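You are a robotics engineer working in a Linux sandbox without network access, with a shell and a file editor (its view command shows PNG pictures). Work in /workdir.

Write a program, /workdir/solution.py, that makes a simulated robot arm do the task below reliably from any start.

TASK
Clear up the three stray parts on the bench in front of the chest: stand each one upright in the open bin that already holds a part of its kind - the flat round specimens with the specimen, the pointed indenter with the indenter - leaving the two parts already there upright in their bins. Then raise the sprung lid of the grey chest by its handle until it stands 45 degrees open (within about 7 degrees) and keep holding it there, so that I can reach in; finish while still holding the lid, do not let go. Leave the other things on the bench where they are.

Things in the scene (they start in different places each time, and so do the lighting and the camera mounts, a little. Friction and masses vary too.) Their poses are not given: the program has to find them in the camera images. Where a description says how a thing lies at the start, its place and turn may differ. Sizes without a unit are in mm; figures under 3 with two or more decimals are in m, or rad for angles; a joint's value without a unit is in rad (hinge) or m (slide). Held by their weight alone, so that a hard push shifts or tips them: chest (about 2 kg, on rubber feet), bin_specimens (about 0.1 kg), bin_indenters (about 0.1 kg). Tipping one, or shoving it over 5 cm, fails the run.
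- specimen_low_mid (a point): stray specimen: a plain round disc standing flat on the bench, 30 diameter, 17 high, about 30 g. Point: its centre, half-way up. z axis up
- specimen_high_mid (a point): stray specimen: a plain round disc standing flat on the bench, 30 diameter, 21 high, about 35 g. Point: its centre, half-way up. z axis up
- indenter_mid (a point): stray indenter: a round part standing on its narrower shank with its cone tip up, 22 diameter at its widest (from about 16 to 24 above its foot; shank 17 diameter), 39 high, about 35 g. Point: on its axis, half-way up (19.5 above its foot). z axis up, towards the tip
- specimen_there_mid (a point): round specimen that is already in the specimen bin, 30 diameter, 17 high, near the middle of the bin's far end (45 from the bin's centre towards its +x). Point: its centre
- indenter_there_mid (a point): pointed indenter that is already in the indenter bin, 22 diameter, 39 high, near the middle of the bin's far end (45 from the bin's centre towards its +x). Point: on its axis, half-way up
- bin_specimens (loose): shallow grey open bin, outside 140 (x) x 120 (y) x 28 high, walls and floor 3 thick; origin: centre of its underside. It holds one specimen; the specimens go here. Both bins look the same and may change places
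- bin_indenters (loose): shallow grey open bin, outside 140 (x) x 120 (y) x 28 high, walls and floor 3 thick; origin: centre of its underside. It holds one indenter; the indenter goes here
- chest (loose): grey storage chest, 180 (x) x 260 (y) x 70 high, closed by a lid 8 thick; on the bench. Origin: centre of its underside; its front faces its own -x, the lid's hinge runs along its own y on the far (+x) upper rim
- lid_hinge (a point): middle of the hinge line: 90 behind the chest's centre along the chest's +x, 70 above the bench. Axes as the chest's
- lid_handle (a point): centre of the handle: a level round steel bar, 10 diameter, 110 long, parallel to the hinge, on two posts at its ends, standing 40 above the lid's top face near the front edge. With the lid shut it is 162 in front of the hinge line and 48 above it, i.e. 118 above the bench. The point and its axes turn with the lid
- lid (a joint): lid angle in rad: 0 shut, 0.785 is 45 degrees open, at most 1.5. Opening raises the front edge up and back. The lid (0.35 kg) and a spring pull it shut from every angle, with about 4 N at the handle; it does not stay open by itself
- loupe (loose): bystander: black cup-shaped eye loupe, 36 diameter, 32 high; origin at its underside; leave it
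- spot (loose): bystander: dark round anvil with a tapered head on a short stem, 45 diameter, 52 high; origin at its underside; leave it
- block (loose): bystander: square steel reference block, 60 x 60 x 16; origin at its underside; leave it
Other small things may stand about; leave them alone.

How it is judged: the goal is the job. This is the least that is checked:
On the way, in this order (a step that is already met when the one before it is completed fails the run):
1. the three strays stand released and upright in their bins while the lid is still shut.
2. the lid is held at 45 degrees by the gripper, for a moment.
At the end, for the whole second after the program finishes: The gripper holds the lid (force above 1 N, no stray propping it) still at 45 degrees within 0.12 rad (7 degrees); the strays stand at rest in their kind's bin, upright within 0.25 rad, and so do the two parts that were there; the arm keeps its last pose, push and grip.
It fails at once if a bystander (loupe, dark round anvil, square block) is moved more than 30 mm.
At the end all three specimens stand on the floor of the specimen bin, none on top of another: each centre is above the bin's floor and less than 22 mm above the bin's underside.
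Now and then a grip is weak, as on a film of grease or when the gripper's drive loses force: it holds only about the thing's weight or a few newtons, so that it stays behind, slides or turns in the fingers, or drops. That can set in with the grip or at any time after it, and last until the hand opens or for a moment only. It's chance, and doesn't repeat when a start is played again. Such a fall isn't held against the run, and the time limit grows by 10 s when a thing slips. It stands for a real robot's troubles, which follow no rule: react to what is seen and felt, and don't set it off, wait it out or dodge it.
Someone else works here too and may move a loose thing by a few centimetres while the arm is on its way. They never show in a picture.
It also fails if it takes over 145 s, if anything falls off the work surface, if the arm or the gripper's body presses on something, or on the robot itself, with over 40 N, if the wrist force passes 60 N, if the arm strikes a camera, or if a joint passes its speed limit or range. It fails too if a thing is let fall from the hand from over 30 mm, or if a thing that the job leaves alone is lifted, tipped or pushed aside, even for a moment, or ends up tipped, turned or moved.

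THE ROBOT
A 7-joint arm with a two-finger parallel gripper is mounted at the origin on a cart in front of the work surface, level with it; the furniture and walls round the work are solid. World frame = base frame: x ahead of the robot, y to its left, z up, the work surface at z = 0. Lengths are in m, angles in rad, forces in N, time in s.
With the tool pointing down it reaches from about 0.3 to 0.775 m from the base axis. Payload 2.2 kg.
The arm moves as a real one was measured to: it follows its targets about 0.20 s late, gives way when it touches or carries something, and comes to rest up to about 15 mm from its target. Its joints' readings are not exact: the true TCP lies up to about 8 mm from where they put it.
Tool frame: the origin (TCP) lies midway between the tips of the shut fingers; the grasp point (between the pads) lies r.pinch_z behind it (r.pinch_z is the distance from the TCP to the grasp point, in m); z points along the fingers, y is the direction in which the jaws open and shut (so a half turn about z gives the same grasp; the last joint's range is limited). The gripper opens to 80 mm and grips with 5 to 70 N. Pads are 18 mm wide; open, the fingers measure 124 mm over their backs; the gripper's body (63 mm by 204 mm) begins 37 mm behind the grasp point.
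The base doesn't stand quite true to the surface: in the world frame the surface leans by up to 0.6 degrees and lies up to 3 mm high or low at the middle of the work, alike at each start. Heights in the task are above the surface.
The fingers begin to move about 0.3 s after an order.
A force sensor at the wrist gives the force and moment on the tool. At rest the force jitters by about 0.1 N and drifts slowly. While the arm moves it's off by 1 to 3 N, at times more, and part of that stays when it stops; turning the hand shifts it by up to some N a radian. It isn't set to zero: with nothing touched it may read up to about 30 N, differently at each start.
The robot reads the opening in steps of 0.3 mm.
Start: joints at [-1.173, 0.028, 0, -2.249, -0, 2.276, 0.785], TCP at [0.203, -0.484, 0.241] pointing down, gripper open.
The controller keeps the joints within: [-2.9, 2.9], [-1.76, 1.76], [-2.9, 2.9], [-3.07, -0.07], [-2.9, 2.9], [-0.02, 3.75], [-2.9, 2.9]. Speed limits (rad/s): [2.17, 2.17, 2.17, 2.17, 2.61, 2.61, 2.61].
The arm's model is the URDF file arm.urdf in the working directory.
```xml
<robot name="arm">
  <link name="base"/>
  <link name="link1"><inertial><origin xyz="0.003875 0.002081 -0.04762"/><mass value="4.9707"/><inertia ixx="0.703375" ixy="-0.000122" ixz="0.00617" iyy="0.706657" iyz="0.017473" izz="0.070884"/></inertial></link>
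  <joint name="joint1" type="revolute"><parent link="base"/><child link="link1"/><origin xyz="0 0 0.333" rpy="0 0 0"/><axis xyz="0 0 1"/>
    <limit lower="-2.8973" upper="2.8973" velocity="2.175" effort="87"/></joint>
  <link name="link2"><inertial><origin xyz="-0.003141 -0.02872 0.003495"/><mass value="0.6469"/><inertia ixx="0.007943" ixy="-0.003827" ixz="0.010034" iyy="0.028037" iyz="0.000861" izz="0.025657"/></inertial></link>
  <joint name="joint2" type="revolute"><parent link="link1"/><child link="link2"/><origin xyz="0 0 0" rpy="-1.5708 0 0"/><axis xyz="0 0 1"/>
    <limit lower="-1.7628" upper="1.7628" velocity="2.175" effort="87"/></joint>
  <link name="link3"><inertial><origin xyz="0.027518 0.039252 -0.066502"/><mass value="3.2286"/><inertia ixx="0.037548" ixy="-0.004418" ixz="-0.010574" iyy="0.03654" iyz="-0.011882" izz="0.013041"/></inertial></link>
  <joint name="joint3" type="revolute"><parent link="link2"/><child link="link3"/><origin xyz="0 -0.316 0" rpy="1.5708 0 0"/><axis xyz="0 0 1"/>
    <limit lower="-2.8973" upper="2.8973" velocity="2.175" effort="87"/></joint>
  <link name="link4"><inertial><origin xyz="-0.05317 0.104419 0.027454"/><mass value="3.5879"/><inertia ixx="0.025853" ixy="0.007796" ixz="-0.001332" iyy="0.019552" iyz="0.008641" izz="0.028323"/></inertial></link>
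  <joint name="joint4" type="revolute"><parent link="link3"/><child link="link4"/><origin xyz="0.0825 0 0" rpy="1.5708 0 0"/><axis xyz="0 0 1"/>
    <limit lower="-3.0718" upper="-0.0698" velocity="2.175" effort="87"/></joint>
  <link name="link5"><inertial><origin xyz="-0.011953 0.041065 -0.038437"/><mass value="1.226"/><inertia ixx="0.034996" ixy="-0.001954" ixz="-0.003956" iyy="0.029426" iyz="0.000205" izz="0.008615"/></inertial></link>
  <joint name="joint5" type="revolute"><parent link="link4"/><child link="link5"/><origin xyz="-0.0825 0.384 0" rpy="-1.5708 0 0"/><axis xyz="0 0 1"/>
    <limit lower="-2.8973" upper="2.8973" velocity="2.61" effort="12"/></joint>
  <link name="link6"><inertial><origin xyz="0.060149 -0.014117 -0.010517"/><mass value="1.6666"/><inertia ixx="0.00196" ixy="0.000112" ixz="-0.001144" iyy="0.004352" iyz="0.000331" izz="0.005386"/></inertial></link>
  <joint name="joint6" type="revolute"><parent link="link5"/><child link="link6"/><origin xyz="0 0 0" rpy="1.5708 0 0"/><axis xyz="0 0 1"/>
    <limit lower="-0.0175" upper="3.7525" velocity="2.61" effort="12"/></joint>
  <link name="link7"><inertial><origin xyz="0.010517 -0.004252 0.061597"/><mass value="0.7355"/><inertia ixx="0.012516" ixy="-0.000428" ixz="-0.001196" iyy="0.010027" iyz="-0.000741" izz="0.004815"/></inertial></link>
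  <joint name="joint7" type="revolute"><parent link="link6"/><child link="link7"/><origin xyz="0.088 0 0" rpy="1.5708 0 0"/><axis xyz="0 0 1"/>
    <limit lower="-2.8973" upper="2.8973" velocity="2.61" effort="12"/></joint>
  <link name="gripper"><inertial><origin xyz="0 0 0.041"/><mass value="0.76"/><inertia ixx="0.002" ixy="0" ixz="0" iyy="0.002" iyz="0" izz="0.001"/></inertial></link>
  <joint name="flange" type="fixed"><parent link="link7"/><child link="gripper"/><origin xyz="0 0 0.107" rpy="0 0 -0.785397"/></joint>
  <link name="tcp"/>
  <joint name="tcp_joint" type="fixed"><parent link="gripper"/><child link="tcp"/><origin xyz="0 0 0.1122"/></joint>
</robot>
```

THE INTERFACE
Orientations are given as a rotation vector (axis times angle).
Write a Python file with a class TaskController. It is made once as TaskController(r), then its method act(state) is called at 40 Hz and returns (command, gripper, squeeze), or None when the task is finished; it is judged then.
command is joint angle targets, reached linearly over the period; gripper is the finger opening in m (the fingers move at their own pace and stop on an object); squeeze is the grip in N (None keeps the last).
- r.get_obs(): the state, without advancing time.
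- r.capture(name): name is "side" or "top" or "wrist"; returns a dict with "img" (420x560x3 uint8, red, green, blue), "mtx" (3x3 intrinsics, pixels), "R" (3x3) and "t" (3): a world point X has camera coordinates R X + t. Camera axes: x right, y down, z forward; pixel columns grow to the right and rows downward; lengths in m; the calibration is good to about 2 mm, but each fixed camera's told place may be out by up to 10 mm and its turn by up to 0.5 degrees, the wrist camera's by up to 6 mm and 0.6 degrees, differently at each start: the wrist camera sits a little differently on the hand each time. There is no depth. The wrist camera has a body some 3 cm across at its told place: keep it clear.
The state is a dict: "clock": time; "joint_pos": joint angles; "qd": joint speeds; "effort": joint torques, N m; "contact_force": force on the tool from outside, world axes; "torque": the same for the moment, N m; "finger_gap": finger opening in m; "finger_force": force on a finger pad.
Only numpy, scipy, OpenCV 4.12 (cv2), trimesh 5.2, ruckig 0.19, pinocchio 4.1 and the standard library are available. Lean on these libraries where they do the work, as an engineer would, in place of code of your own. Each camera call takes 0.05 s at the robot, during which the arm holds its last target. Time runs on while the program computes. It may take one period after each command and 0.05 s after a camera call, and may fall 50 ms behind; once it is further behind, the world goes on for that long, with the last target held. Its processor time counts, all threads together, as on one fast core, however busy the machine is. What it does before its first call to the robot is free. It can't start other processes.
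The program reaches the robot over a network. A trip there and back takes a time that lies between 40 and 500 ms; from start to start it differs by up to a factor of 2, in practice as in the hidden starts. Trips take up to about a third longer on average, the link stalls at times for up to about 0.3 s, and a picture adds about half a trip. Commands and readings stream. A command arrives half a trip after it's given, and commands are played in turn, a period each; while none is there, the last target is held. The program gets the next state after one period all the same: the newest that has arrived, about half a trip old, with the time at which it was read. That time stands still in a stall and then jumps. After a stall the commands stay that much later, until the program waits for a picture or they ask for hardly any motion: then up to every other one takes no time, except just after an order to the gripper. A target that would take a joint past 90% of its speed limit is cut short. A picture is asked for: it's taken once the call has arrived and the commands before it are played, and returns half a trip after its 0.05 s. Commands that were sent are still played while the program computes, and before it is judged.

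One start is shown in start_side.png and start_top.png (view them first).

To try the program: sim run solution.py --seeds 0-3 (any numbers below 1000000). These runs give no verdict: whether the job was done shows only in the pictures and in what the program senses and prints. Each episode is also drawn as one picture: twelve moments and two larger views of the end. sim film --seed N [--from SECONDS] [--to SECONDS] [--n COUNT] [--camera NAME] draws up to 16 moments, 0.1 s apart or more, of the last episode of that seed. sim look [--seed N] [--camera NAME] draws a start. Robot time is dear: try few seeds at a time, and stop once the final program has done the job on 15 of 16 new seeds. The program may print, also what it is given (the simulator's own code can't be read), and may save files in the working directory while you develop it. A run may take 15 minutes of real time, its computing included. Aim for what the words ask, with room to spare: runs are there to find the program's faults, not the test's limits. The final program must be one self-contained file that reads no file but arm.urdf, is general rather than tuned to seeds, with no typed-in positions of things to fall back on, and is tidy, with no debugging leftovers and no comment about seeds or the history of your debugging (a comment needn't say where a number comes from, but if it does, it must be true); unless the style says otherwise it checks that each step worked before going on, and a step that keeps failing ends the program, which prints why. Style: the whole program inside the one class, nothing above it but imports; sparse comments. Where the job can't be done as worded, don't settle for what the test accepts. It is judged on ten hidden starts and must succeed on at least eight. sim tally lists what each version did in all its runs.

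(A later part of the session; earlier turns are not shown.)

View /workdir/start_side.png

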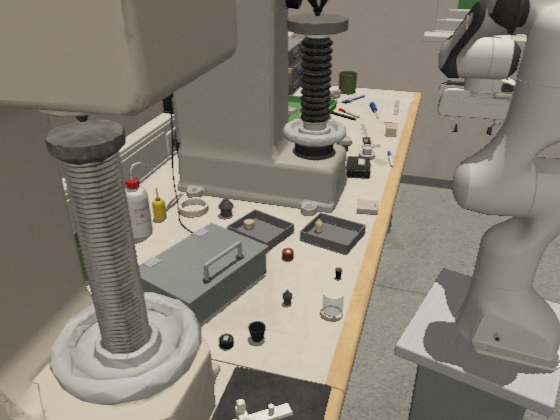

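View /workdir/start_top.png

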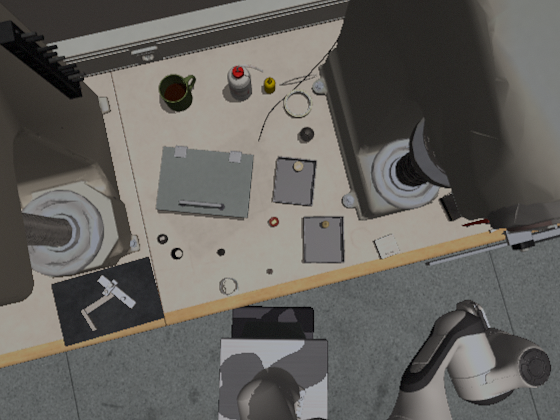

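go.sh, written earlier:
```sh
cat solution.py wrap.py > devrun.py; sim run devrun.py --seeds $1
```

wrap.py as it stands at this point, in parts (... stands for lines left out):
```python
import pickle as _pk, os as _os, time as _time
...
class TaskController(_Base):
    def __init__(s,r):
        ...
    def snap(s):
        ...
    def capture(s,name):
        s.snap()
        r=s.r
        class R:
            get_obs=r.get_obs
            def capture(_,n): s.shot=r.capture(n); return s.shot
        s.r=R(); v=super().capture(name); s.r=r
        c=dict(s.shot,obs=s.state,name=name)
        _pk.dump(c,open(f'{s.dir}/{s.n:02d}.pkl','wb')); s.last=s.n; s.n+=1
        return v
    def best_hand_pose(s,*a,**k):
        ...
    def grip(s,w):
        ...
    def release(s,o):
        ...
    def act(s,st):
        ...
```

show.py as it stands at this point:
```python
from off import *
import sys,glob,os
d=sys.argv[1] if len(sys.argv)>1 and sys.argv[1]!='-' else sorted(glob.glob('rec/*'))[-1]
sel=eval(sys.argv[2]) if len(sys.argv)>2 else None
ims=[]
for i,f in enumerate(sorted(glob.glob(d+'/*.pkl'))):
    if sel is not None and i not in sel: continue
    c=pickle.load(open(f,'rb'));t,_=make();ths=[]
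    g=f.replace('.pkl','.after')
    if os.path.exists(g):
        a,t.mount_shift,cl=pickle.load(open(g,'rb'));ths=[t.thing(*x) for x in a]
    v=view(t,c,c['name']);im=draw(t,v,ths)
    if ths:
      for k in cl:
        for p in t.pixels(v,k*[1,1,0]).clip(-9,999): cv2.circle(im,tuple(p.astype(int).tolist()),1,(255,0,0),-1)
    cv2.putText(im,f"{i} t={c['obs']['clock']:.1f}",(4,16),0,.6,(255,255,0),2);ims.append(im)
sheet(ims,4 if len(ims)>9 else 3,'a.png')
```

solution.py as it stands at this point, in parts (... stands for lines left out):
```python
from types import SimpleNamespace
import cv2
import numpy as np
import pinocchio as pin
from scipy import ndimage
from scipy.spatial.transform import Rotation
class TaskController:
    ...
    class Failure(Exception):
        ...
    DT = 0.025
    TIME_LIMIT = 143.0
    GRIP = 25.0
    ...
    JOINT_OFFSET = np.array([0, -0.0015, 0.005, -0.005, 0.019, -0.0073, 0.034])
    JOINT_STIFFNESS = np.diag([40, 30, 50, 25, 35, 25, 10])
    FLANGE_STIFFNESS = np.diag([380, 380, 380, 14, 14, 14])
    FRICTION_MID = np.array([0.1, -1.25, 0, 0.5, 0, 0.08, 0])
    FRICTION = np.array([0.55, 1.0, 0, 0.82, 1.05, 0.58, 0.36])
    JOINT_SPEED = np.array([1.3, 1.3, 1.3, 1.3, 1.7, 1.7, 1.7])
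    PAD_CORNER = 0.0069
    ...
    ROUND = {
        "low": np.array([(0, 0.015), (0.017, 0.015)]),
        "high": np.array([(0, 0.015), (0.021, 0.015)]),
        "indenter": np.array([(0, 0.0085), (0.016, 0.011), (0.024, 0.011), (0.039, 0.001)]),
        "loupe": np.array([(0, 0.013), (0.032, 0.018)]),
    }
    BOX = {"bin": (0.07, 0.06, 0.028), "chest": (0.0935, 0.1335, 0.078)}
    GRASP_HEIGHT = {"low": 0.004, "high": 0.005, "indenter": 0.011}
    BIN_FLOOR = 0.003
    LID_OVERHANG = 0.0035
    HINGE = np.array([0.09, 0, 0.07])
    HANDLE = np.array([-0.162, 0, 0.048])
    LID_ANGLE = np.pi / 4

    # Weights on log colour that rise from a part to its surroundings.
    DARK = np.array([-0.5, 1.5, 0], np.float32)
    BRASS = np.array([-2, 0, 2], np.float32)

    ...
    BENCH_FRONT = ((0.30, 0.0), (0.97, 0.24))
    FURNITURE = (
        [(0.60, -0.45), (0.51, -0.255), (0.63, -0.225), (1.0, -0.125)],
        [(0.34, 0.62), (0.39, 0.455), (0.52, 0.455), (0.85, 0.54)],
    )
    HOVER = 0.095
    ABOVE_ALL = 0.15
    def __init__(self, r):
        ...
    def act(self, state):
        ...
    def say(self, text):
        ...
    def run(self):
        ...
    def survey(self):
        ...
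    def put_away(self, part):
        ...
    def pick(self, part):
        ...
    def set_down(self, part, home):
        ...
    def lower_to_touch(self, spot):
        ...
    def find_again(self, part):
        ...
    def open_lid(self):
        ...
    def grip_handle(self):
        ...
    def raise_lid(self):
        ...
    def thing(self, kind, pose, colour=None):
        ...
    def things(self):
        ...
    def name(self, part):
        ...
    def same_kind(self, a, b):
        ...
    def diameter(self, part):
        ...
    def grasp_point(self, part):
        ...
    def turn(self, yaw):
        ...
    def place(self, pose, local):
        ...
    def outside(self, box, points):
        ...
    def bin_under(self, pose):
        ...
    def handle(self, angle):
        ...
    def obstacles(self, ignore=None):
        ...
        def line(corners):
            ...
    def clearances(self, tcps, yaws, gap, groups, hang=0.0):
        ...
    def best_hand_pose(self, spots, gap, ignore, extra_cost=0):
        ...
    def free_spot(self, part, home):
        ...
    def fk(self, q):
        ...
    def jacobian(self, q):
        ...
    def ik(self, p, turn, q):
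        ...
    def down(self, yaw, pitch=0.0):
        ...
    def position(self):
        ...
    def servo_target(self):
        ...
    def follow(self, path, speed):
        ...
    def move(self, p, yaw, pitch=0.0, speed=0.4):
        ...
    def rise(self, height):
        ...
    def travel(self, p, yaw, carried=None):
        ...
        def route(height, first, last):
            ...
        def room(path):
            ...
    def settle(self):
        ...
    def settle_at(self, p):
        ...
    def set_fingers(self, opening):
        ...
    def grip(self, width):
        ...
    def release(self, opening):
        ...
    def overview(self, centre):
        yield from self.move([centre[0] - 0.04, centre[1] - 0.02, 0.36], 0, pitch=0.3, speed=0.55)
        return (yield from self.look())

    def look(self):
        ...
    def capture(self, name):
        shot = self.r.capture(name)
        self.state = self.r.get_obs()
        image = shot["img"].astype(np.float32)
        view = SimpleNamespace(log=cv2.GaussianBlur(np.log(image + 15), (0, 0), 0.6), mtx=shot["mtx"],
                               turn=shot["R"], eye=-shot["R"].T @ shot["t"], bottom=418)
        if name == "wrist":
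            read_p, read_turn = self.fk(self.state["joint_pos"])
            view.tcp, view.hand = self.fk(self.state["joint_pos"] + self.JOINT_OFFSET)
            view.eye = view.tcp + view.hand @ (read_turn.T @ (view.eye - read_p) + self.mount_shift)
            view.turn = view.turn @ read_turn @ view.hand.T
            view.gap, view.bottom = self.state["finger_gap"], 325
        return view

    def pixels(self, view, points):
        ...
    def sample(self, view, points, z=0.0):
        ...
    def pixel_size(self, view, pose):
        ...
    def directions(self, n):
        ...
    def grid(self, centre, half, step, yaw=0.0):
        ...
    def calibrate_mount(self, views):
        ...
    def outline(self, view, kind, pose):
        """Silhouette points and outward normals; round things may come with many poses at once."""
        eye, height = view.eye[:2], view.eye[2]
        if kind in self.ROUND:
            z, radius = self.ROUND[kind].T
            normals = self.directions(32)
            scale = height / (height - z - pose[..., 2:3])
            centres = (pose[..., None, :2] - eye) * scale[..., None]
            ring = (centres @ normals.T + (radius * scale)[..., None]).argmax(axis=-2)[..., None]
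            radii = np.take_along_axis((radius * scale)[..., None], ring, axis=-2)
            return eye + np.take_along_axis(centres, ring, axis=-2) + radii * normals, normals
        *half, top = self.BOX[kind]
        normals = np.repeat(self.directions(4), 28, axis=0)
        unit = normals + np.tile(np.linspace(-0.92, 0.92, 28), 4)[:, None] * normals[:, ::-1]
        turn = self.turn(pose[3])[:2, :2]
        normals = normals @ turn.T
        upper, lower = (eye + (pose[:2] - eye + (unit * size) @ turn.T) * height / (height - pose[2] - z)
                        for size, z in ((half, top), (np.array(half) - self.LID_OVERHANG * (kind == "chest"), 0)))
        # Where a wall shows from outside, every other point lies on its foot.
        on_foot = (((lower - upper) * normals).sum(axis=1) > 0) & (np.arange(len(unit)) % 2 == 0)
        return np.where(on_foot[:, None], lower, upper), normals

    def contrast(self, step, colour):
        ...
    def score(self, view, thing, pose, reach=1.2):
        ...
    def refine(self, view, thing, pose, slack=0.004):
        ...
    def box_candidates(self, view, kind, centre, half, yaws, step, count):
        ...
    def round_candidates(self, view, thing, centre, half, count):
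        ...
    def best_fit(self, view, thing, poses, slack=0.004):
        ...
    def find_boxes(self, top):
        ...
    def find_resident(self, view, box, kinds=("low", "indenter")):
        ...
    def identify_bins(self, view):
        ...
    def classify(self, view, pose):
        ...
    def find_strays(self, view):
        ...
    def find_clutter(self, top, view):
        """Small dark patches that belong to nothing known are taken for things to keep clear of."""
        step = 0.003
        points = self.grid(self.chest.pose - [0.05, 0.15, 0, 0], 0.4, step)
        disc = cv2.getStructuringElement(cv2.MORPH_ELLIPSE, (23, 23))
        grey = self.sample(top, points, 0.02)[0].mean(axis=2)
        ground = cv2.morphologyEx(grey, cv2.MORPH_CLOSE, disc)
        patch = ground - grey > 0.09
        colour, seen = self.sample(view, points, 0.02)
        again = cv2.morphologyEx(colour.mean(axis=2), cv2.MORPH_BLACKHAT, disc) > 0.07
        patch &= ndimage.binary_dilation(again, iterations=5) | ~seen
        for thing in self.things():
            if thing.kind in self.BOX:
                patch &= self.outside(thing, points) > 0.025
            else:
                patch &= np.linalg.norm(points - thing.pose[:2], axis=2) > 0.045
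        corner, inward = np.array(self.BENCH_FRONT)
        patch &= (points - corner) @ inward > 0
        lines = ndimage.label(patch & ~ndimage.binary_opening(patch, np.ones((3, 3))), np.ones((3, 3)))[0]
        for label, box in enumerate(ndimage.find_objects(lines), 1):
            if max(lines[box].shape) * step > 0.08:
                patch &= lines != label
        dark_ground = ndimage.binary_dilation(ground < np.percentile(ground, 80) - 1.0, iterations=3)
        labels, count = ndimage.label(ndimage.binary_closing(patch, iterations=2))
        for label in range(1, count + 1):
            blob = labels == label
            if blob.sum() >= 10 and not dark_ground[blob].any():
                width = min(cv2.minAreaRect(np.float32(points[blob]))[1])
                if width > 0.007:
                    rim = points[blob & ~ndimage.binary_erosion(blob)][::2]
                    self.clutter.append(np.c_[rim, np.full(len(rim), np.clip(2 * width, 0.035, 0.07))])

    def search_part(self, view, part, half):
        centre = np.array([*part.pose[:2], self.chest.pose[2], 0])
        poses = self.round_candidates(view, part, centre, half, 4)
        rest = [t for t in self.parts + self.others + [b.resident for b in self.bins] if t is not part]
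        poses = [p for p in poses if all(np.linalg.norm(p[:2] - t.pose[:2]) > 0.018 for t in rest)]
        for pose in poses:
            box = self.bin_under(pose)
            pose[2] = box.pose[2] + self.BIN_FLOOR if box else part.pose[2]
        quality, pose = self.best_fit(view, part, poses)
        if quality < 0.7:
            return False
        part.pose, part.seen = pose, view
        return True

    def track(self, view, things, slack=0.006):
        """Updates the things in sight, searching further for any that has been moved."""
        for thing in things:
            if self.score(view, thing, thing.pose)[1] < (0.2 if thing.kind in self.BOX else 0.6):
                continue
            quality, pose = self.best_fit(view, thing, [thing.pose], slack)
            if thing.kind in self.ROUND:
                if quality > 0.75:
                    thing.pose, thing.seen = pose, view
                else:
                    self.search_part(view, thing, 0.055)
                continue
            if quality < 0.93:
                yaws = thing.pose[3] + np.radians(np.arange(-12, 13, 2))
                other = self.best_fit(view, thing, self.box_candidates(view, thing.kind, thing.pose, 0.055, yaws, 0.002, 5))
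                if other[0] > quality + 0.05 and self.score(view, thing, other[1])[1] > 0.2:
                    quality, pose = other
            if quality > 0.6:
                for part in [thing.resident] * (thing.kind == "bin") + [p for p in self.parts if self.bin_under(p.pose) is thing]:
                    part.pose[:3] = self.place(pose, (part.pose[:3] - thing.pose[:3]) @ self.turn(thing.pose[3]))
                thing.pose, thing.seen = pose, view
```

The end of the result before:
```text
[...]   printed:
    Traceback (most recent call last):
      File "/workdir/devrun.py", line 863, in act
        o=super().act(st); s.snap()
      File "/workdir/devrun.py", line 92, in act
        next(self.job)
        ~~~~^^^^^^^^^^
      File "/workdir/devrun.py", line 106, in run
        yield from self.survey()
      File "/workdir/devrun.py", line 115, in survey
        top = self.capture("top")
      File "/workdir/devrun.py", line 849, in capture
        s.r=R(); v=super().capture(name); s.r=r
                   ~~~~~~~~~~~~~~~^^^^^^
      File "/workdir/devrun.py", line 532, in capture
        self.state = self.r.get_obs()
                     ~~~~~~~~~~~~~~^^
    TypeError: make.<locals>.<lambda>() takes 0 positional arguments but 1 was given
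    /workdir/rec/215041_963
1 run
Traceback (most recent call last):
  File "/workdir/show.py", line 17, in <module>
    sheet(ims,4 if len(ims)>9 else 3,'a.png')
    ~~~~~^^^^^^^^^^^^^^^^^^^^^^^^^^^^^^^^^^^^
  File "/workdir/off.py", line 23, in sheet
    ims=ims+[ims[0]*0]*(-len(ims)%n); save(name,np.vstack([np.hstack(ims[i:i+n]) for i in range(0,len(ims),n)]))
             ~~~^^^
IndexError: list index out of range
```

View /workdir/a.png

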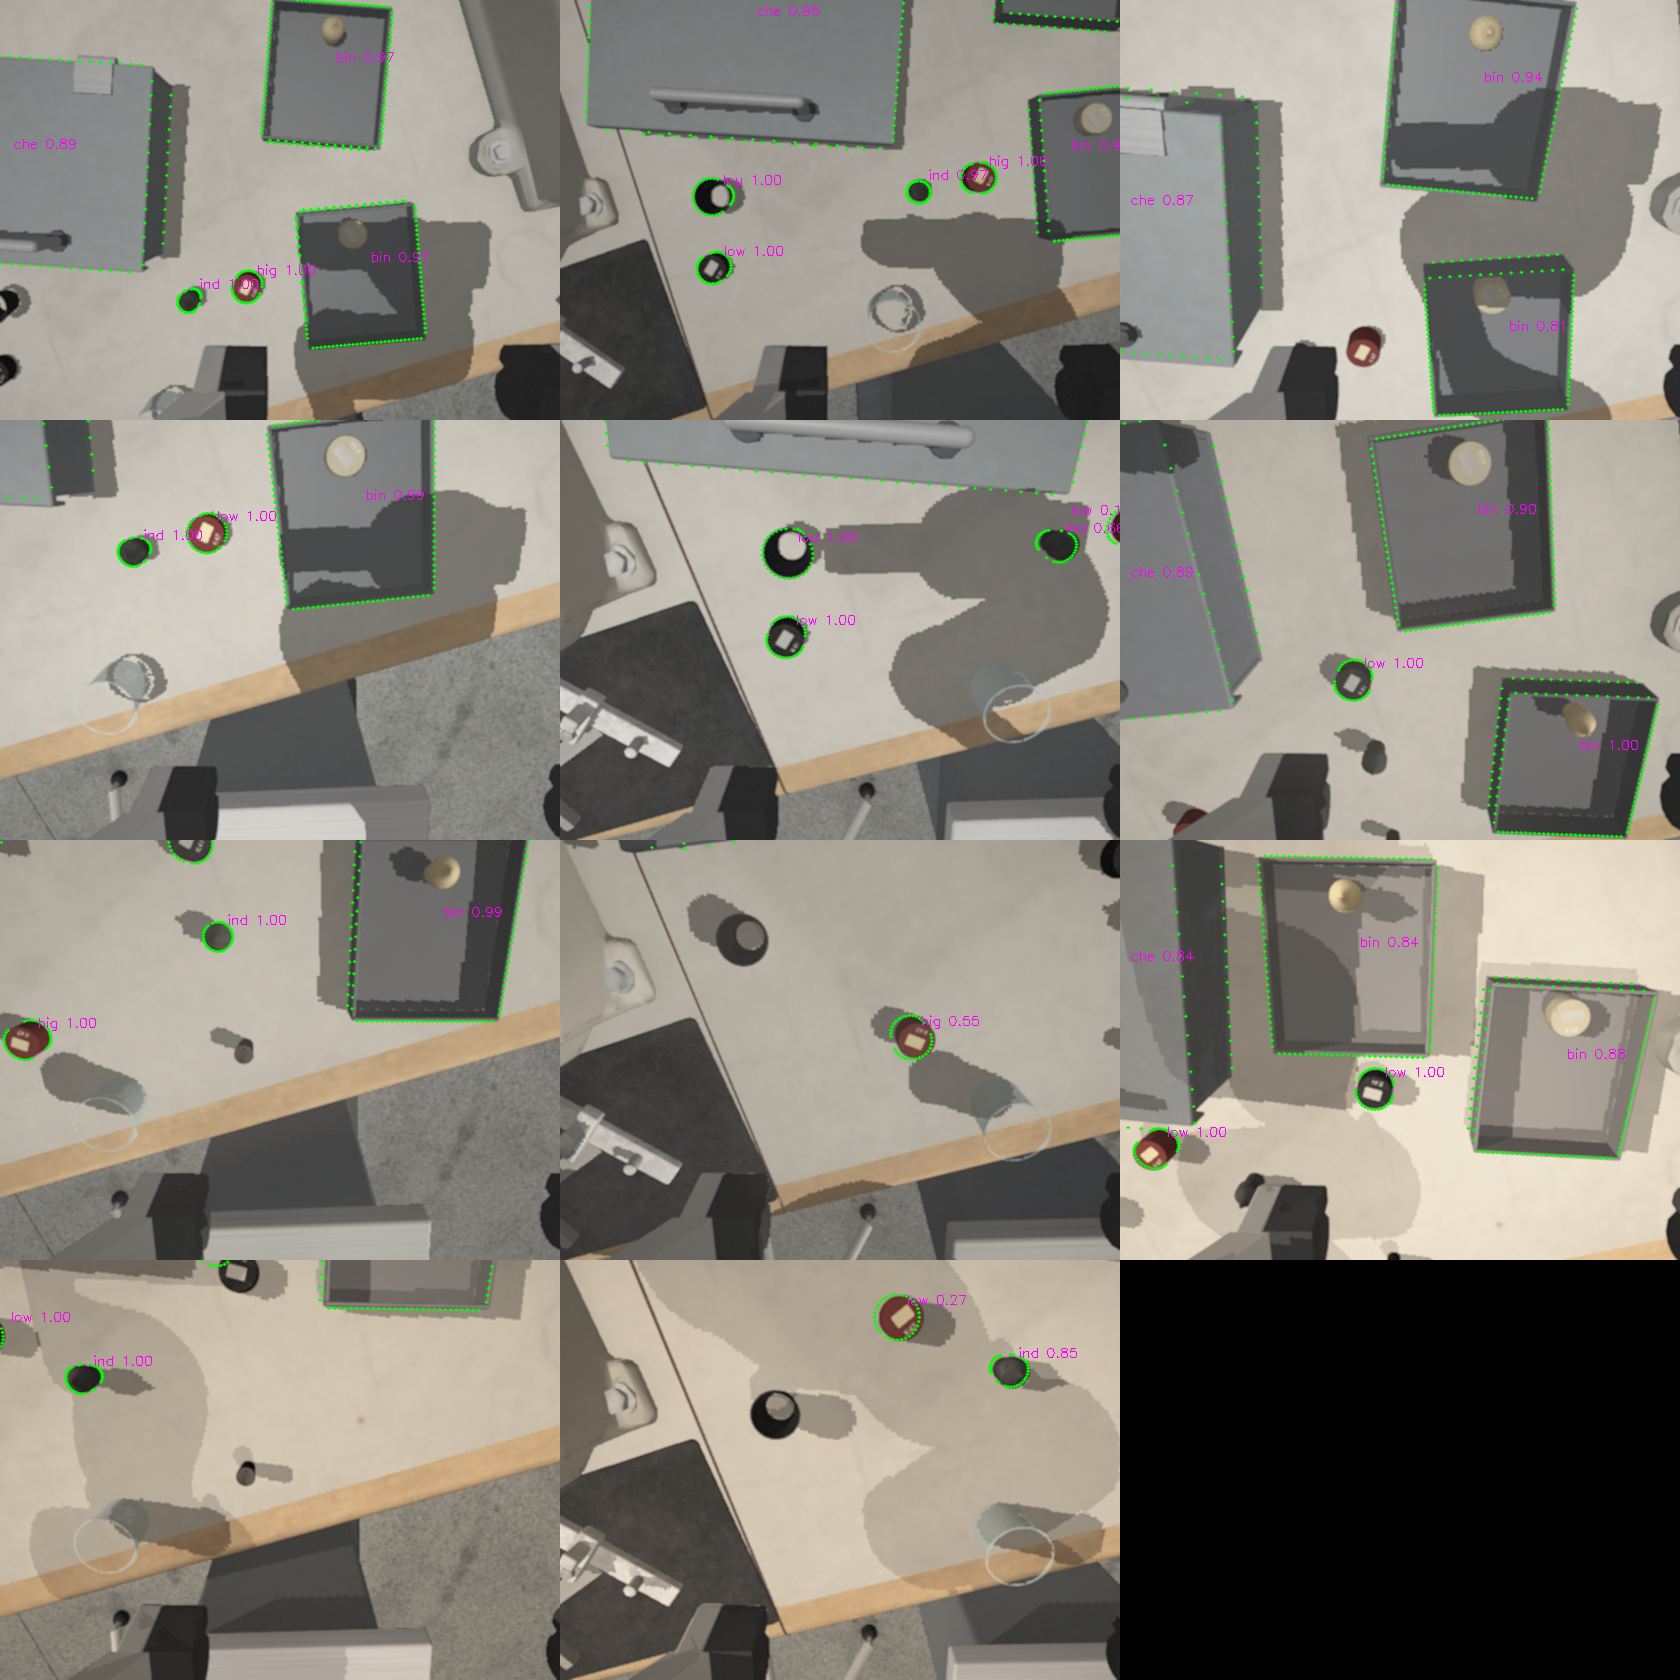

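```bash
cd /workdir; sed -i 's/get_obs=r.get_obs/def get_obs(_): return r.get_obs()/' wrap.py; cat ba3.py > ba4.py; cat >> ba4.py <<'E'
o=x['ch'];Rz=np.array([[np.cos(o[2]),-np.sin(o[2])],[np.sin(o[2]),np.cos(o[2])]])
ims=[]
for i,z in [(1,.118),(2,.118),(3,.118),(5,.118),(3,.0),(6,0),(7,0),(0,0),(19,0)]:
    c=W[i];vw=cam(c,x);gx,gy=np.meshgrid(np.arange(.12,-.12,-.0005),np.arange(.155,-.155,-.0005),indexing='ij')
    p=o[:2]+np.stack([gx,gy],-1)@Rz.T;u=proj(vw,np.dstack([p,zb(x,p)+z])).astype('f')
    im=cv2.remap((255*(c['img']/255.)**.6).astype(np.uint8),u[...,0],u[...,1],cv2.INTER_CUBIC)
    for xx in ([-.072] if z else [-.09,.09]):
        r=int((.12-xx)/.0005); im[r,::4]=(255,0,0)
    for yy in ([-.055,.055] if z else [-.13,.13]):
        r=int((.155-yy)/.0005); im[::4,r]=(255,0,0)
    ims.append(im)
save('a.png',np.vstack([np.hstack(ims[3*j:3*j+3]) for j in range(3)]))
E
python3 ba4.py .0001 >/dev/null
```

View /workdir/a.png

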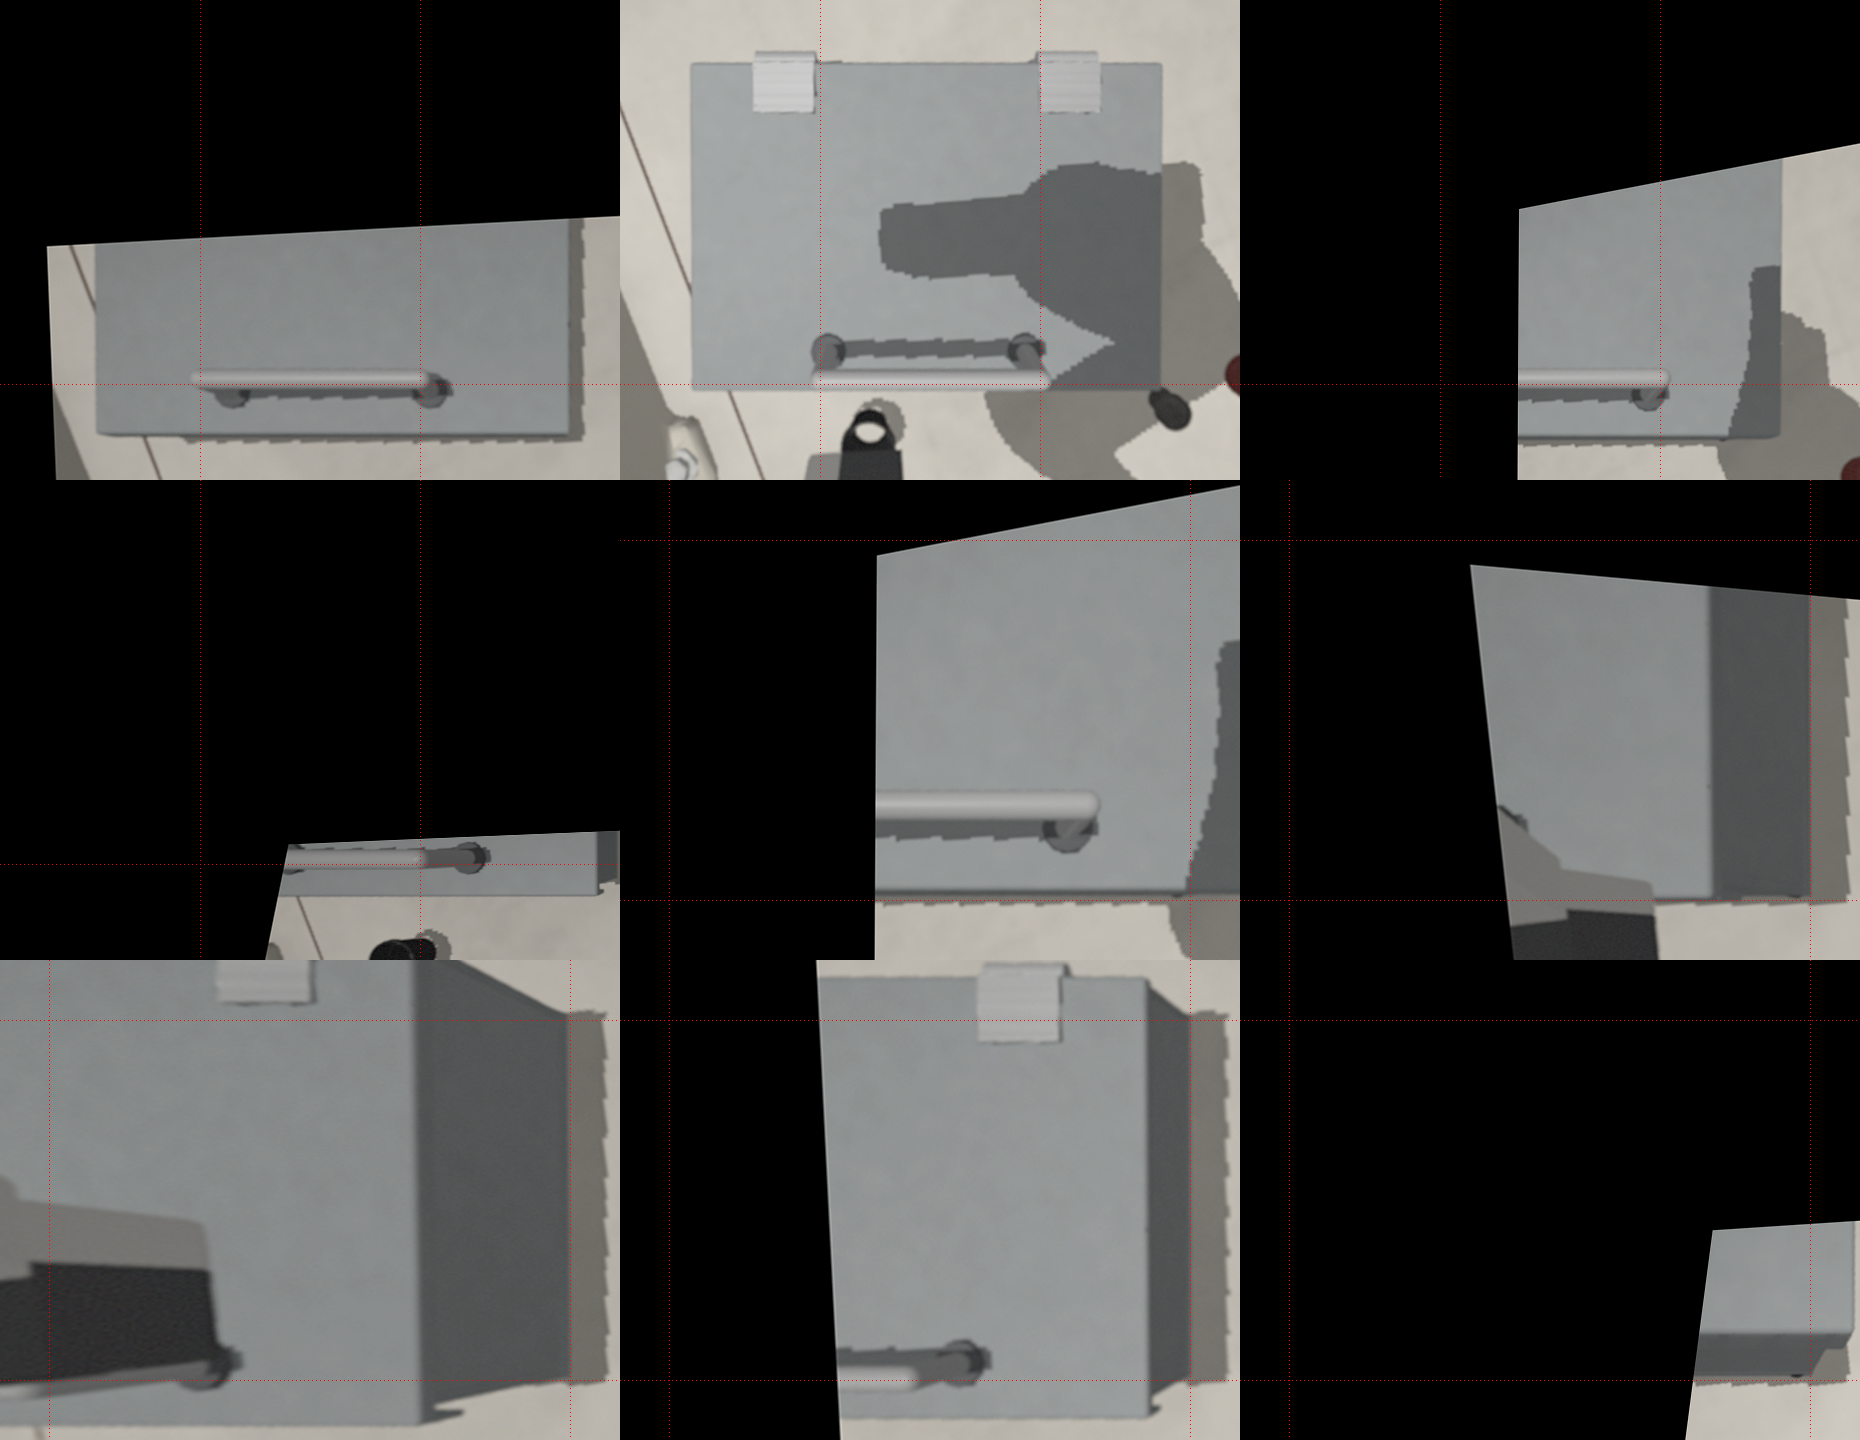

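```bash
cd /workdir; cat > ed.py <<'E'
s=open('solution.py').read()
def rep(a,b):
    global s
    assert s.count(a)==1,(s.count(a),a)
    s=s.replace(a,b)
def done(): open('solution.py','w').write(s)
E
python3 - <<'E'
from ed import *
rep('''        upper, lower = (eye + (pose[:2] - eye + (unit * size) @ turn.T) * height / (height - pose[2] - z)
                        for size, z in ((half, top), (np.array(half) - self.LID_OVERHANG * (kind == "chest"), 0)))
''','''        foot = unit * self.CHEST_FOOT + [self.HINGE[0] - self.CHEST_FOOT[0], 0] if kind == "chest" else unit * half
        upper, lower = (eye + (pose[:2] - eye + ring @ turn.T) * height / (height - pose[2] - z)
                        for ring, z in ((unit * half, top), (foot, 0)))
''')
rep('''    LID_OVERHANG = 0.0035
    HINGE = np.array([0.09, 0, 0.07])
''','''    # The chest's pose is that of its lid, which overhangs the front and the sides.
    CHEST_FOOT = (0.09, 0.13)
    HINGE = np.array([0.093, 0, 0.07])
''')
done()
E
sh go.sh 0; python3 show.py
```

View /workdir/a.png

```text
seed 0: ran (95.62 s, 1.49 s of it while the program computed)
  peaks (forces smoothed over 0.04 s; joint_speed as a share of its limit): {'wrist_N': 9.16, 'joint_speed': 0.65}
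  printed:
    /workdir/rec/215091_963
    [ 11.1 s] grip at [438.4  40.7   3.3] plan [437.5  42.    4.6] yaw -1.40 room 18 F [ 0.1 -0.4  0.1]
    [ 12.3 s]   gap 29.5 force 25.0
    [ 16.9 s] release at [ 439.5 -100.4    6.7] plan [439.8 -98.2   5.2] room 12 F [-1.2  0.2  3.5]
    [ 21.6 s] low specimen stands in its bin
    [ 29.4 s] grip at [428.  101.1  11.3] plan [427.1 100.3  12.5] yaw 3.58 room 19 F [ 0.4 -0.6  0.4]
    [ 30.5 s]   gap 21.0 force 25.0
    [ 37.0 s] release at [621.8 -46.9  13.9] plan [621.7 -45.1  14.1] room 19 F [-0.7 -0.5  4.7]
    [ 39.7 s] indenter stands in its bin
    [ 45.7 s] grip at [358.4 311.5   4. ] plan [356.7 310.7   4.4] yaw 2.01 room 8 F [-0.4 -0.8  0.4]
    [ 46.9 s]   gap 29.5 force 25.0
    [ 54.1 s] release at [439.8 -49.5   7.2] plan [437.9 -48.6   8.1] room 8 F [-2.1 -0.8  5.5]
    [ 56.8 s] low specimen stands in its bin
    [ 64.0 s] release at [507.2 260.2 172.3] plan [437.9 -48.6   8.1] room 8 F [-0.5 -0.7  0.3]
    [ 70.9 s] release at [507.2 259.7 171.3] plan [437.9 -48.6   8.1] room 8 F [-0.2 -0.6  0.5]
    [ 77.7 s] release at [507.2 259.6 171.2] plan [437.9 -48.6   8.1] room 8 F [-0.6 -0.6 -0.1]
    [ 84.6 s] release at [507.1 259.8 171. ] plan [437.9 -48.6   8.1] room 8 F [-0.5 -0.8  0.5]
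    [ 91.3 s] release at [507.3 259.4 171.4] plan [437.9 -48.6   8.1] room 8 F [-0.4 -0.8  0.1]
    [ 91.8 s] giving up: could not keep hold of the lid's handle
    mount [ 5.2 -1.9  2.4]
seed 0 drawn, picture: /workdir/pics/film_7_0.png
1 run
```

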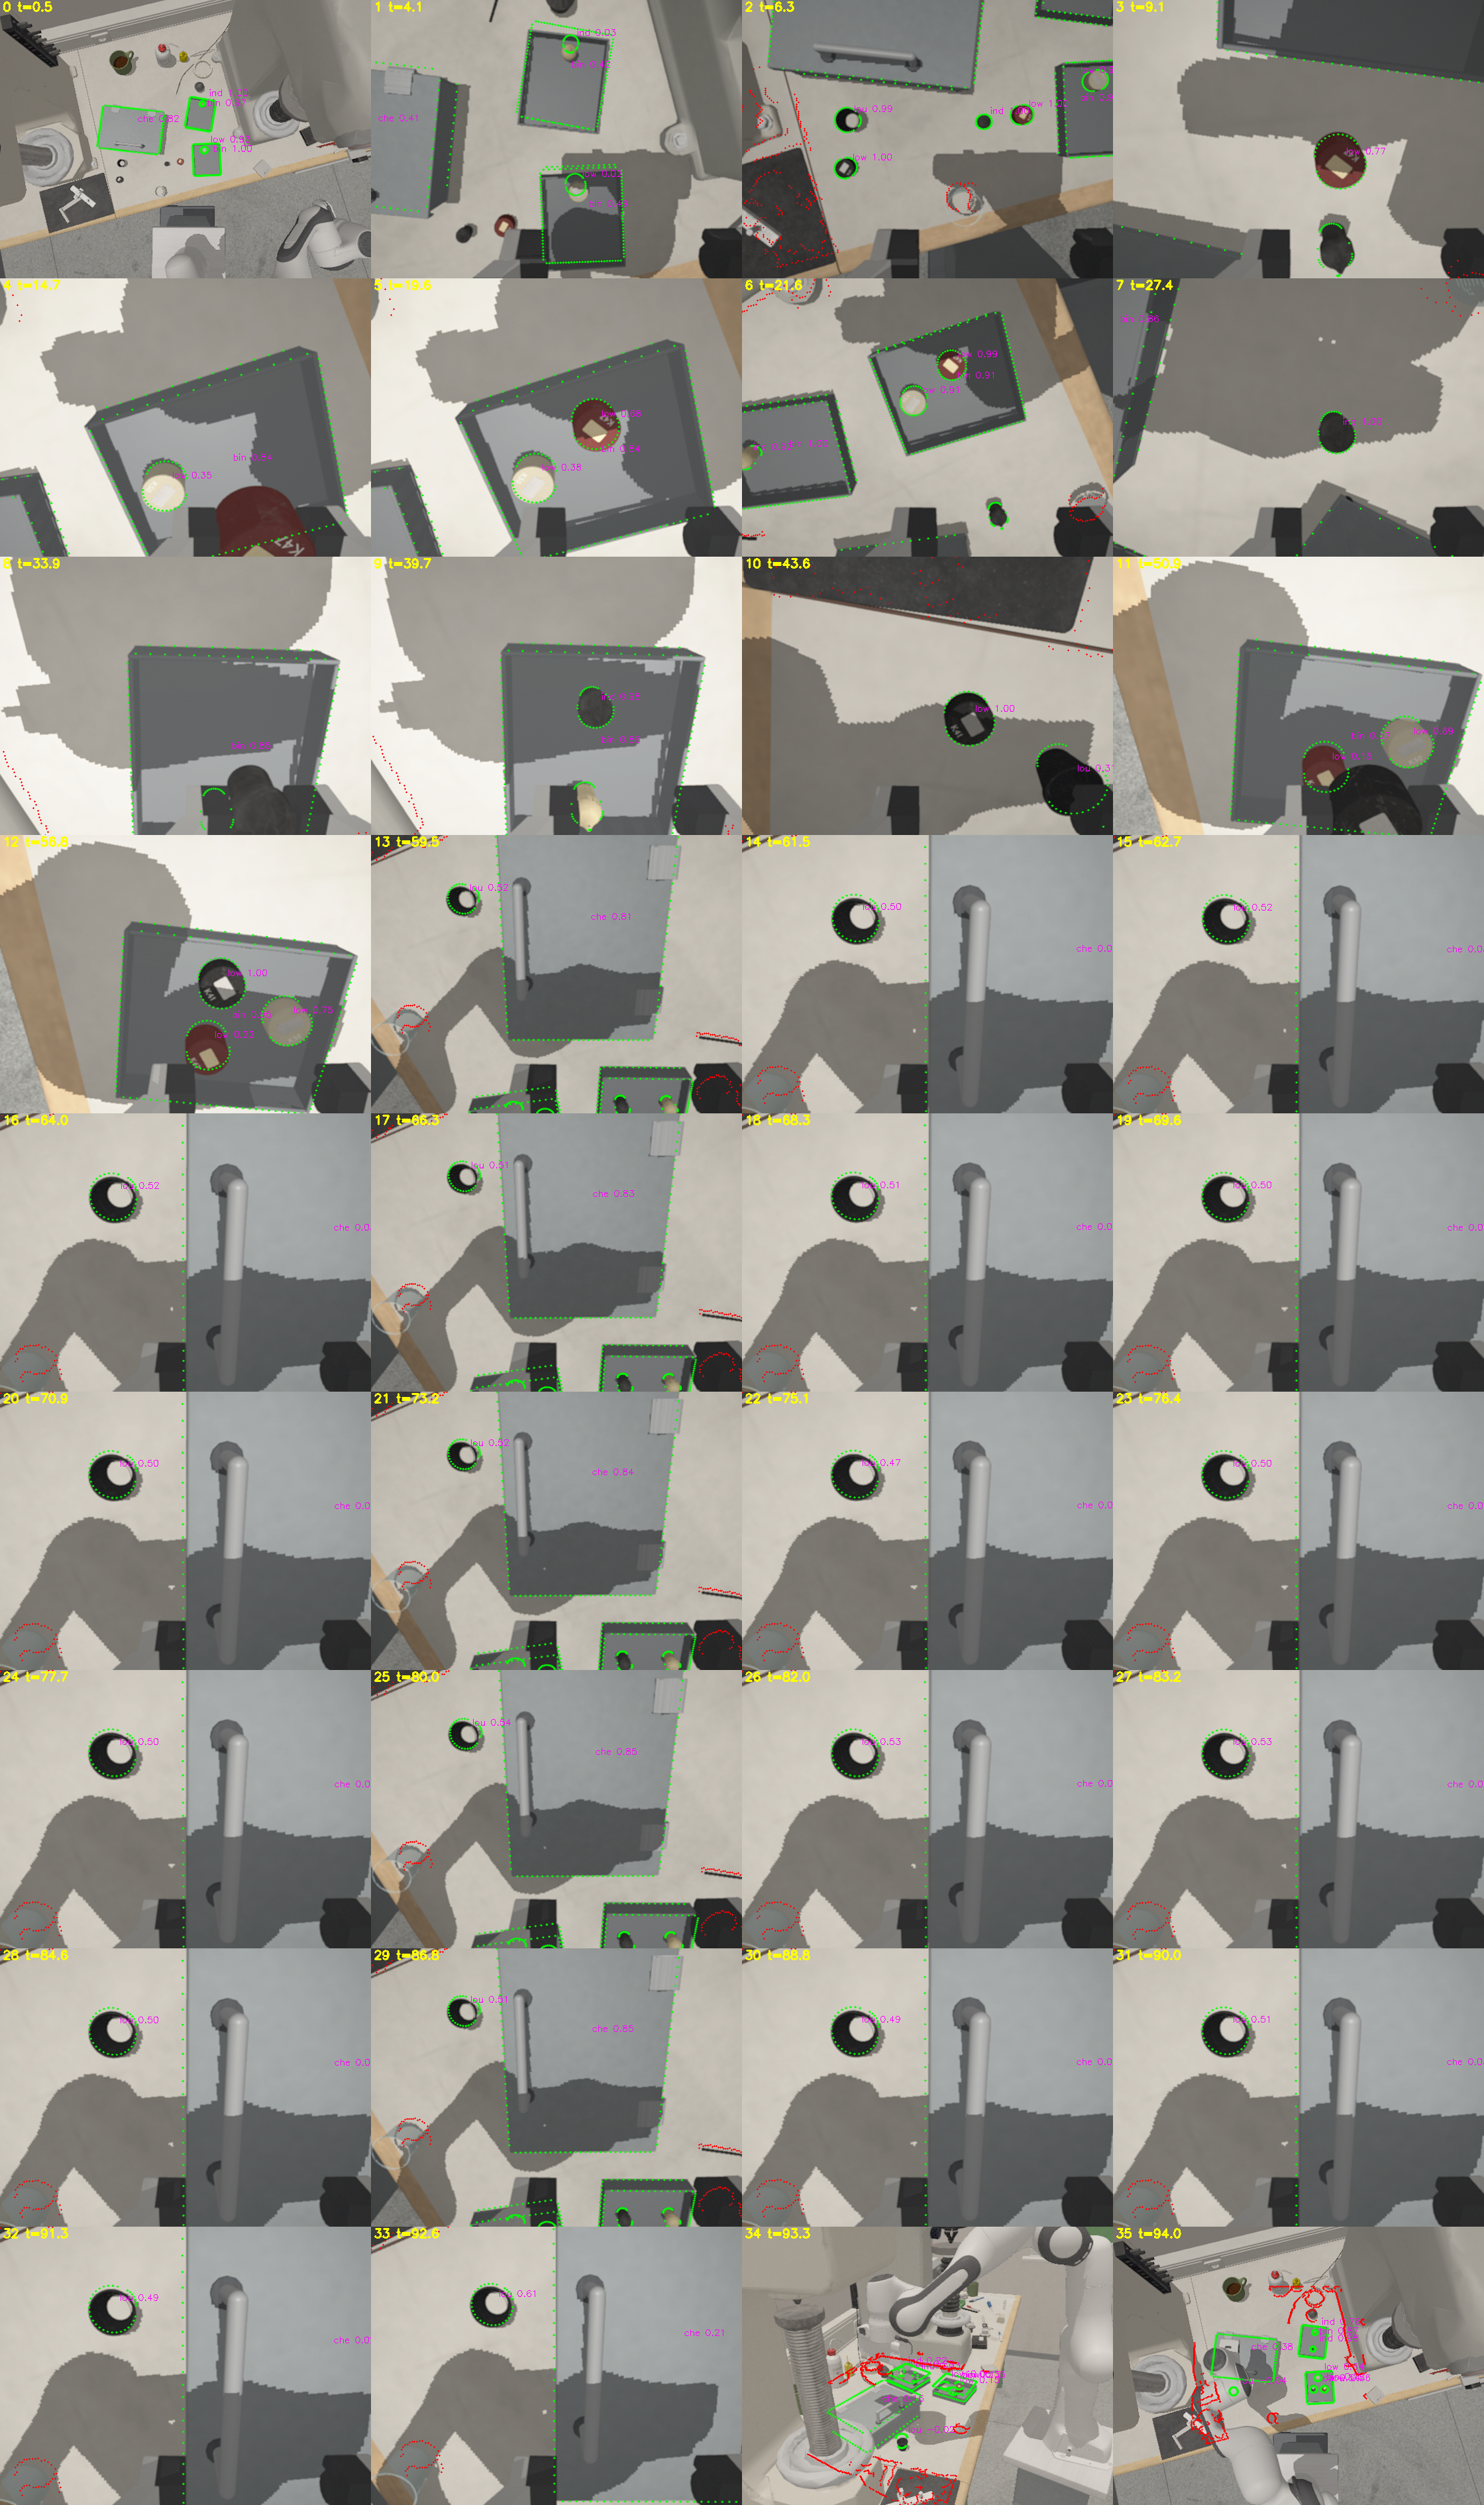

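```bash
cd /workdir; python3 - <<'E'
from ed import *
rep("(0.2 if thing.kind in self.BOX else 0.6)","(0.1 if thing.kind in self.BOX else 0.6)")
rep("self.score(view, thing, other[1])[1] > 0.2:","self.score(view, thing, other[1])[1] > 0.3:")
rep('''self.state["finger_gap"], 325
''','''self.state["finger_gap"], 285 if self.held_gap else 325
''')
rep('''pitch=0.3, speed=0.55)
        return (yield from self.look())''','''pitch=0.3, speed=0.55)
        yield from self.settle()
        return self.capture("wrist")''')
rep('''        dark_ground = ndimage.binary_dilation(ground < np.percentile(ground, 80) - 1.0, iterations=3)
''','''        dark_ground = cv2.morphologyEx(grey, cv2.MORPH_DILATE, disc[4:-4, 4:-4]) < np.percentile(ground, 80) - 0.95
        dark_ground = ndimage.binary_dilation(dark_ground, iterations=12)
''')
rep('''        quality, pose = self.best_fit(view, part, poses)
        if quality < 0.7:
            return False
        part.pose, part.seen = pose, view
        return True
''','''        return self.confirm(view, part, poses)

    def confirm(self, view, part, poses):
        """Fits a round thing from the given starts; seen from straight above, both specimens look alike."""
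        kinds = ("low", "high") if part.kind in ("low", "high") else (part.kind,)
        quality, pose, kind = max((self.best_fit(view, self.thing(k, part.pose, part.colour), poses, 0.006) + (k,)
                                   for k in kinds), key=lambda f: f[0] + 0.01 * (f[2] == part.kind))
        if quality > 0.7:
            part.pose, part.kind, part.seen = pose, kind, view
        return quality > 0.7
''')
rep('''            quality, pose = self.best_fit(view, thing, [thing.pose], slack)
            if thing.kind in self.ROUND:
                if quality > 0.75:
                    thing.pose, thing.seen = pose, view
                else:
                    self.search_part(view, thing, 0.055)
                continue
''','''            if thing.kind in self.ROUND:
                if not self.confirm(view, thing, [thing.pose]):
                    self.search_part(view, thing, 0.055)
                continue
            quality, pose = self.best_fit(view, thing, [thing.pose], slack)
''')
done()
E
sed -i 's/^sheet(ims,4 if len(ims)>9 else 3/sheet(ims,4 if len(ims)>6 else 3/' show.py; sh go.sh 1-4
```

```text
seed 1: ran (72.38 s, 0.97 s of it while the program computed)
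  peaks (forces smoothed over 0.04 s; joint_speed as a share of its limit): {'wrist_N': 8.22, 'joint_speed': 0.65}
  printed:
    /workdir/rec/215206_294
    [ 12.1 s] grip at [454.   37.6  11.6] plan [452.3  39.4  12.5] yaw 0.00 room 27 F [ 0.5  0.7 -0.2]
    [ 13.3 s]   gap 20.4 force 25.0
    [ 18.5 s] release at [616.3  87.9  14. ] plan [616.6  88.4  12. ] room 14 F [-0.8 -0.3  2.9]
    [ 21.3 s] indenter stands in its bin
    [ 29.1 s] grip at [499.3 132.5   4.6] plan [498.2 131.9   5.6] yaw 3.05 room 23 F [-0.4  0.1  0.2]
    [ 30.3 s]   gap 29.5 force 25.0
    [ 35.2 s] release at [449.4 -68.3   8.4] plan [448.1 -66.    6.4] room 9 F [-1.6  0.8  3.7]
    [ 38.0 s] high specimen stands in its bin
    [ 42.3 s] grip at [422.3 243.5   3.8] plan [420.  243.4   4.4] yaw 1.57 room 27 F [0.1 0.8 0.4]
    [ 43.5 s]   gap 29.5 force 25.0
    [ 50.3 s] release at [ 447.2 -126.4    7.5] plan [ 445.2 -126.3    8.8] room 9 F [-2.   1.   4.9]
    [ 53.1 s] low specimen stands in its bin
    [ 62.9 s] grip at [577.1 285.1 106.5] plan [ 445.2 -126.3    8.8] yaw 1.72 room 9 F [-0.4  0.3  0.1]
    [ 64.2 s]   gap 9.4 force 25.0
    [ 68.5 s] holding the lid at 45.1 degrees
    mount [4.  3.3 1.3]
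seed 2: ran (65.68 s, 1.31 s of it while the program computed)
  peaks (forces smoothed over 0.04 s; joint_speed as a share of its limit): {'wrist_N': 8.36, 'joint_speed': 0.64}; upsets: ['specimen_low was moved 19 mm at 21.9 s']
  printed:
    /workdir/rec/215206_71
    [ 11.3 s] grip at [424.5   8.7   3.9] plan [423.7   8.2   5.3] yaw -1.83 room 23 F [-0.2  0.   0.2]
    [ 12.3 s]   gap 29.5 force 25.0
    [ 16.6 s] release at [ 412.1 -119.9    7.4] plan [ 411.7 -118.8    6.4] room 9 F [-0.5  0.1  3.3]
    [ 18.8 s] high specimen stands in its bin
    [ 27.7 s] grip at [445.9 327.1   4.9] plan [446.7 325.3   4.5] yaw 2.79 room 5 F [-0.  -0.3  0.2]
    [ 28.6 s]   gap 29.3 force 25.0
    [ 35.6 s] release at [ 408.6 -176.8    9. ] plan [ 407.  -175.1    6.8] room 9 F [-0.7  0.3  3.2]
    [ 37.8 s] low specimen stands in its bin
    [ 41.6 s] grip at [410.1 143.   11.7] plan [408.7 142.5  12.5] yaw 2.97 room 3 F [-0.1  0.1  0.3]
    [ 42.6 s]   gap 20.7 force 25.0
    [ 48.5 s] release at [593.3 -92.4  14.5] plan [592.4 -91.2  12.9] room 17 F [-0.5  0.2  2.6]
    [ 50.8 s] indenter stands in its bin
    [ 58.0 s] grip at [482.5 188.9 106.1] plan [592.4 -91.2  12.9] yaw 1.36 room 17 F [-0.1  0.1  0.1]
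    [ 59.0 s]   gap 9.1 force 25.0
    [ 62.9 s] holding the lid at 45.0 degrees
    mount [ 6.  -1.2  0.5]
seed 3: ran (73.63 s, 1.16 s of it while the program computed)
  peaks (forces smoothed over 0.04 s; joint_speed as a share of its limit): {'wrist_N': 5.95, 'joint_speed': 0.64}; upsets: ['specimen_low was moved 25 mm at 9.4 s']
  printed:
    /workdir/rec/215206_885
    [ 12.7 s] grip at [536.1 -24.1   4.6] plan [534.4 -23.2   5.5] yaw 0.00 room 23 F [-0.3  0.1  0.1]
    [ 13.9 s]   gap 29.5 force 25.0
    [ 20.1 s] release at [ 413.7 -119.3    8.5] plan [ 412.4 -119.2   10.1] room 9 F [-1.2  0.2  5.1]
    [ 22.8 s] high specimen stands in its bin
    [ 28.9 s] grip at [358.1 229.4   4.3] plan [356.6 228.8   4.9] yaw 0.70 room 20 F [-0.   0.2 -0.3]
    [ 30.1 s]   gap 29.3 force 25.0
    [ 37.2 s] release at [ 408.2 -172.4    8.1] plan [ 406.4 -170.8    9.2] room 11 F [-1.4  0.6  4.9]
    [ 40.0 s] low specimen stands in its bin
    [ 44.7 s] grip at [402.7 269.9  14.2] plan [401.2 269.2  14.8] yaw 2.79 room 21 F [ 0.  -0.4  0.1]
    [ 45.9 s]   gap 20.4 force 25.0
    [ 52.5 s] release at [628.  -33.3  16.8] plan [627.8 -31.9  14. ] room 20 F [-0.8  0.2  3.3]
    [ 55.3 s] indenter stands in its bin
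    [ 64.1 s] grip at [522.3 234.7 106. ] plan [627.8 -31.9  14. ] yaw 1.60 room 20 F [-0.1 -0.3 -0.1]
    [ 65.5 s]   gap 9.1 force 25.0
    [ 69.6 s] holding the lid at 45.1 degrees
    mount [ 1.3 -1.1  2.7]
seed 4: ran (60.64 s, 0.8 s of it while the program computed)
  peaks (forces smoothed over 0.04 s; joint_speed as a share of its limit): {'wrist_N': 6.93, 'joint_speed': 0.64}
  printed:
    /workdir/rec/215206_2182
    [ 10.2 s] grip at [426.1  16.7  11.6] plan [424.3  17.8  12.4] yaw 0.00 room 30 F [0.3 0.3 0.2]
    [ 11.2 s]   gap 20.4 force 25.0
    [ 16.0 s] release at [577.2  15.2  14. ] plan [577.2  15.6  11.7] room 12 F [-0.7  0.2  3.3]
    [ 18.1 s] indenter stands in its bin
    [ 22.6 s] grip at [425.8 115.1   4.8] plan [423.9 114.3   5.4] yaw 0.70 room 17 F [ 0.7  0.1 -0.2]
    [ 23.6 s]   gap 29.5 force 25.0
    [ 28.7 s] release at [ 410.1 -173.1    8.8] plan [ 408.4 -172.9    8.9] room 14 F [-0.2  0.2  1.9]
    [ 30.9 s] high specimen stands in its bin
    [ 35.4 s] grip at [414.1 234.3   4. ] plan [412.6 233.8   4.8] yaw 0.44 room 19 F [ 0.3 -0.2 -0.3]
    [ 36.3 s]   gap 29.3 force 25.0
    [ 42.7 s] release at [ 414.4 -117.     7.8] plan [ 412.3 -116.     8.3] room 8 F [-1.1  0.5  5.9]
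    [ 45.0 s] low specimen stands in its bin
    [ 52.9 s] grip at [542.1 227.3 106.6] plan [ 412.3 -116.     8.3] yaw 1.48 room 8 F [0.7 0.2 0.2]
    [ 54.0 s]   gap 9.4 force 25.0
    [ 57.8 s] holding the lid at 45.1 degrees
    mount [ 0.3 -0.6 -4.1]
seed 1 drawn, picture: /workdir/pics/film_11_1.png
seed 2 drawn, picture: /workdir/pics/film_11_2.png
seed 3 drawn, picture: /workdir/pics/film_11_3.png
seed 4 drawn, picture: /workdir/pics/film_11_4.png
4 run
```

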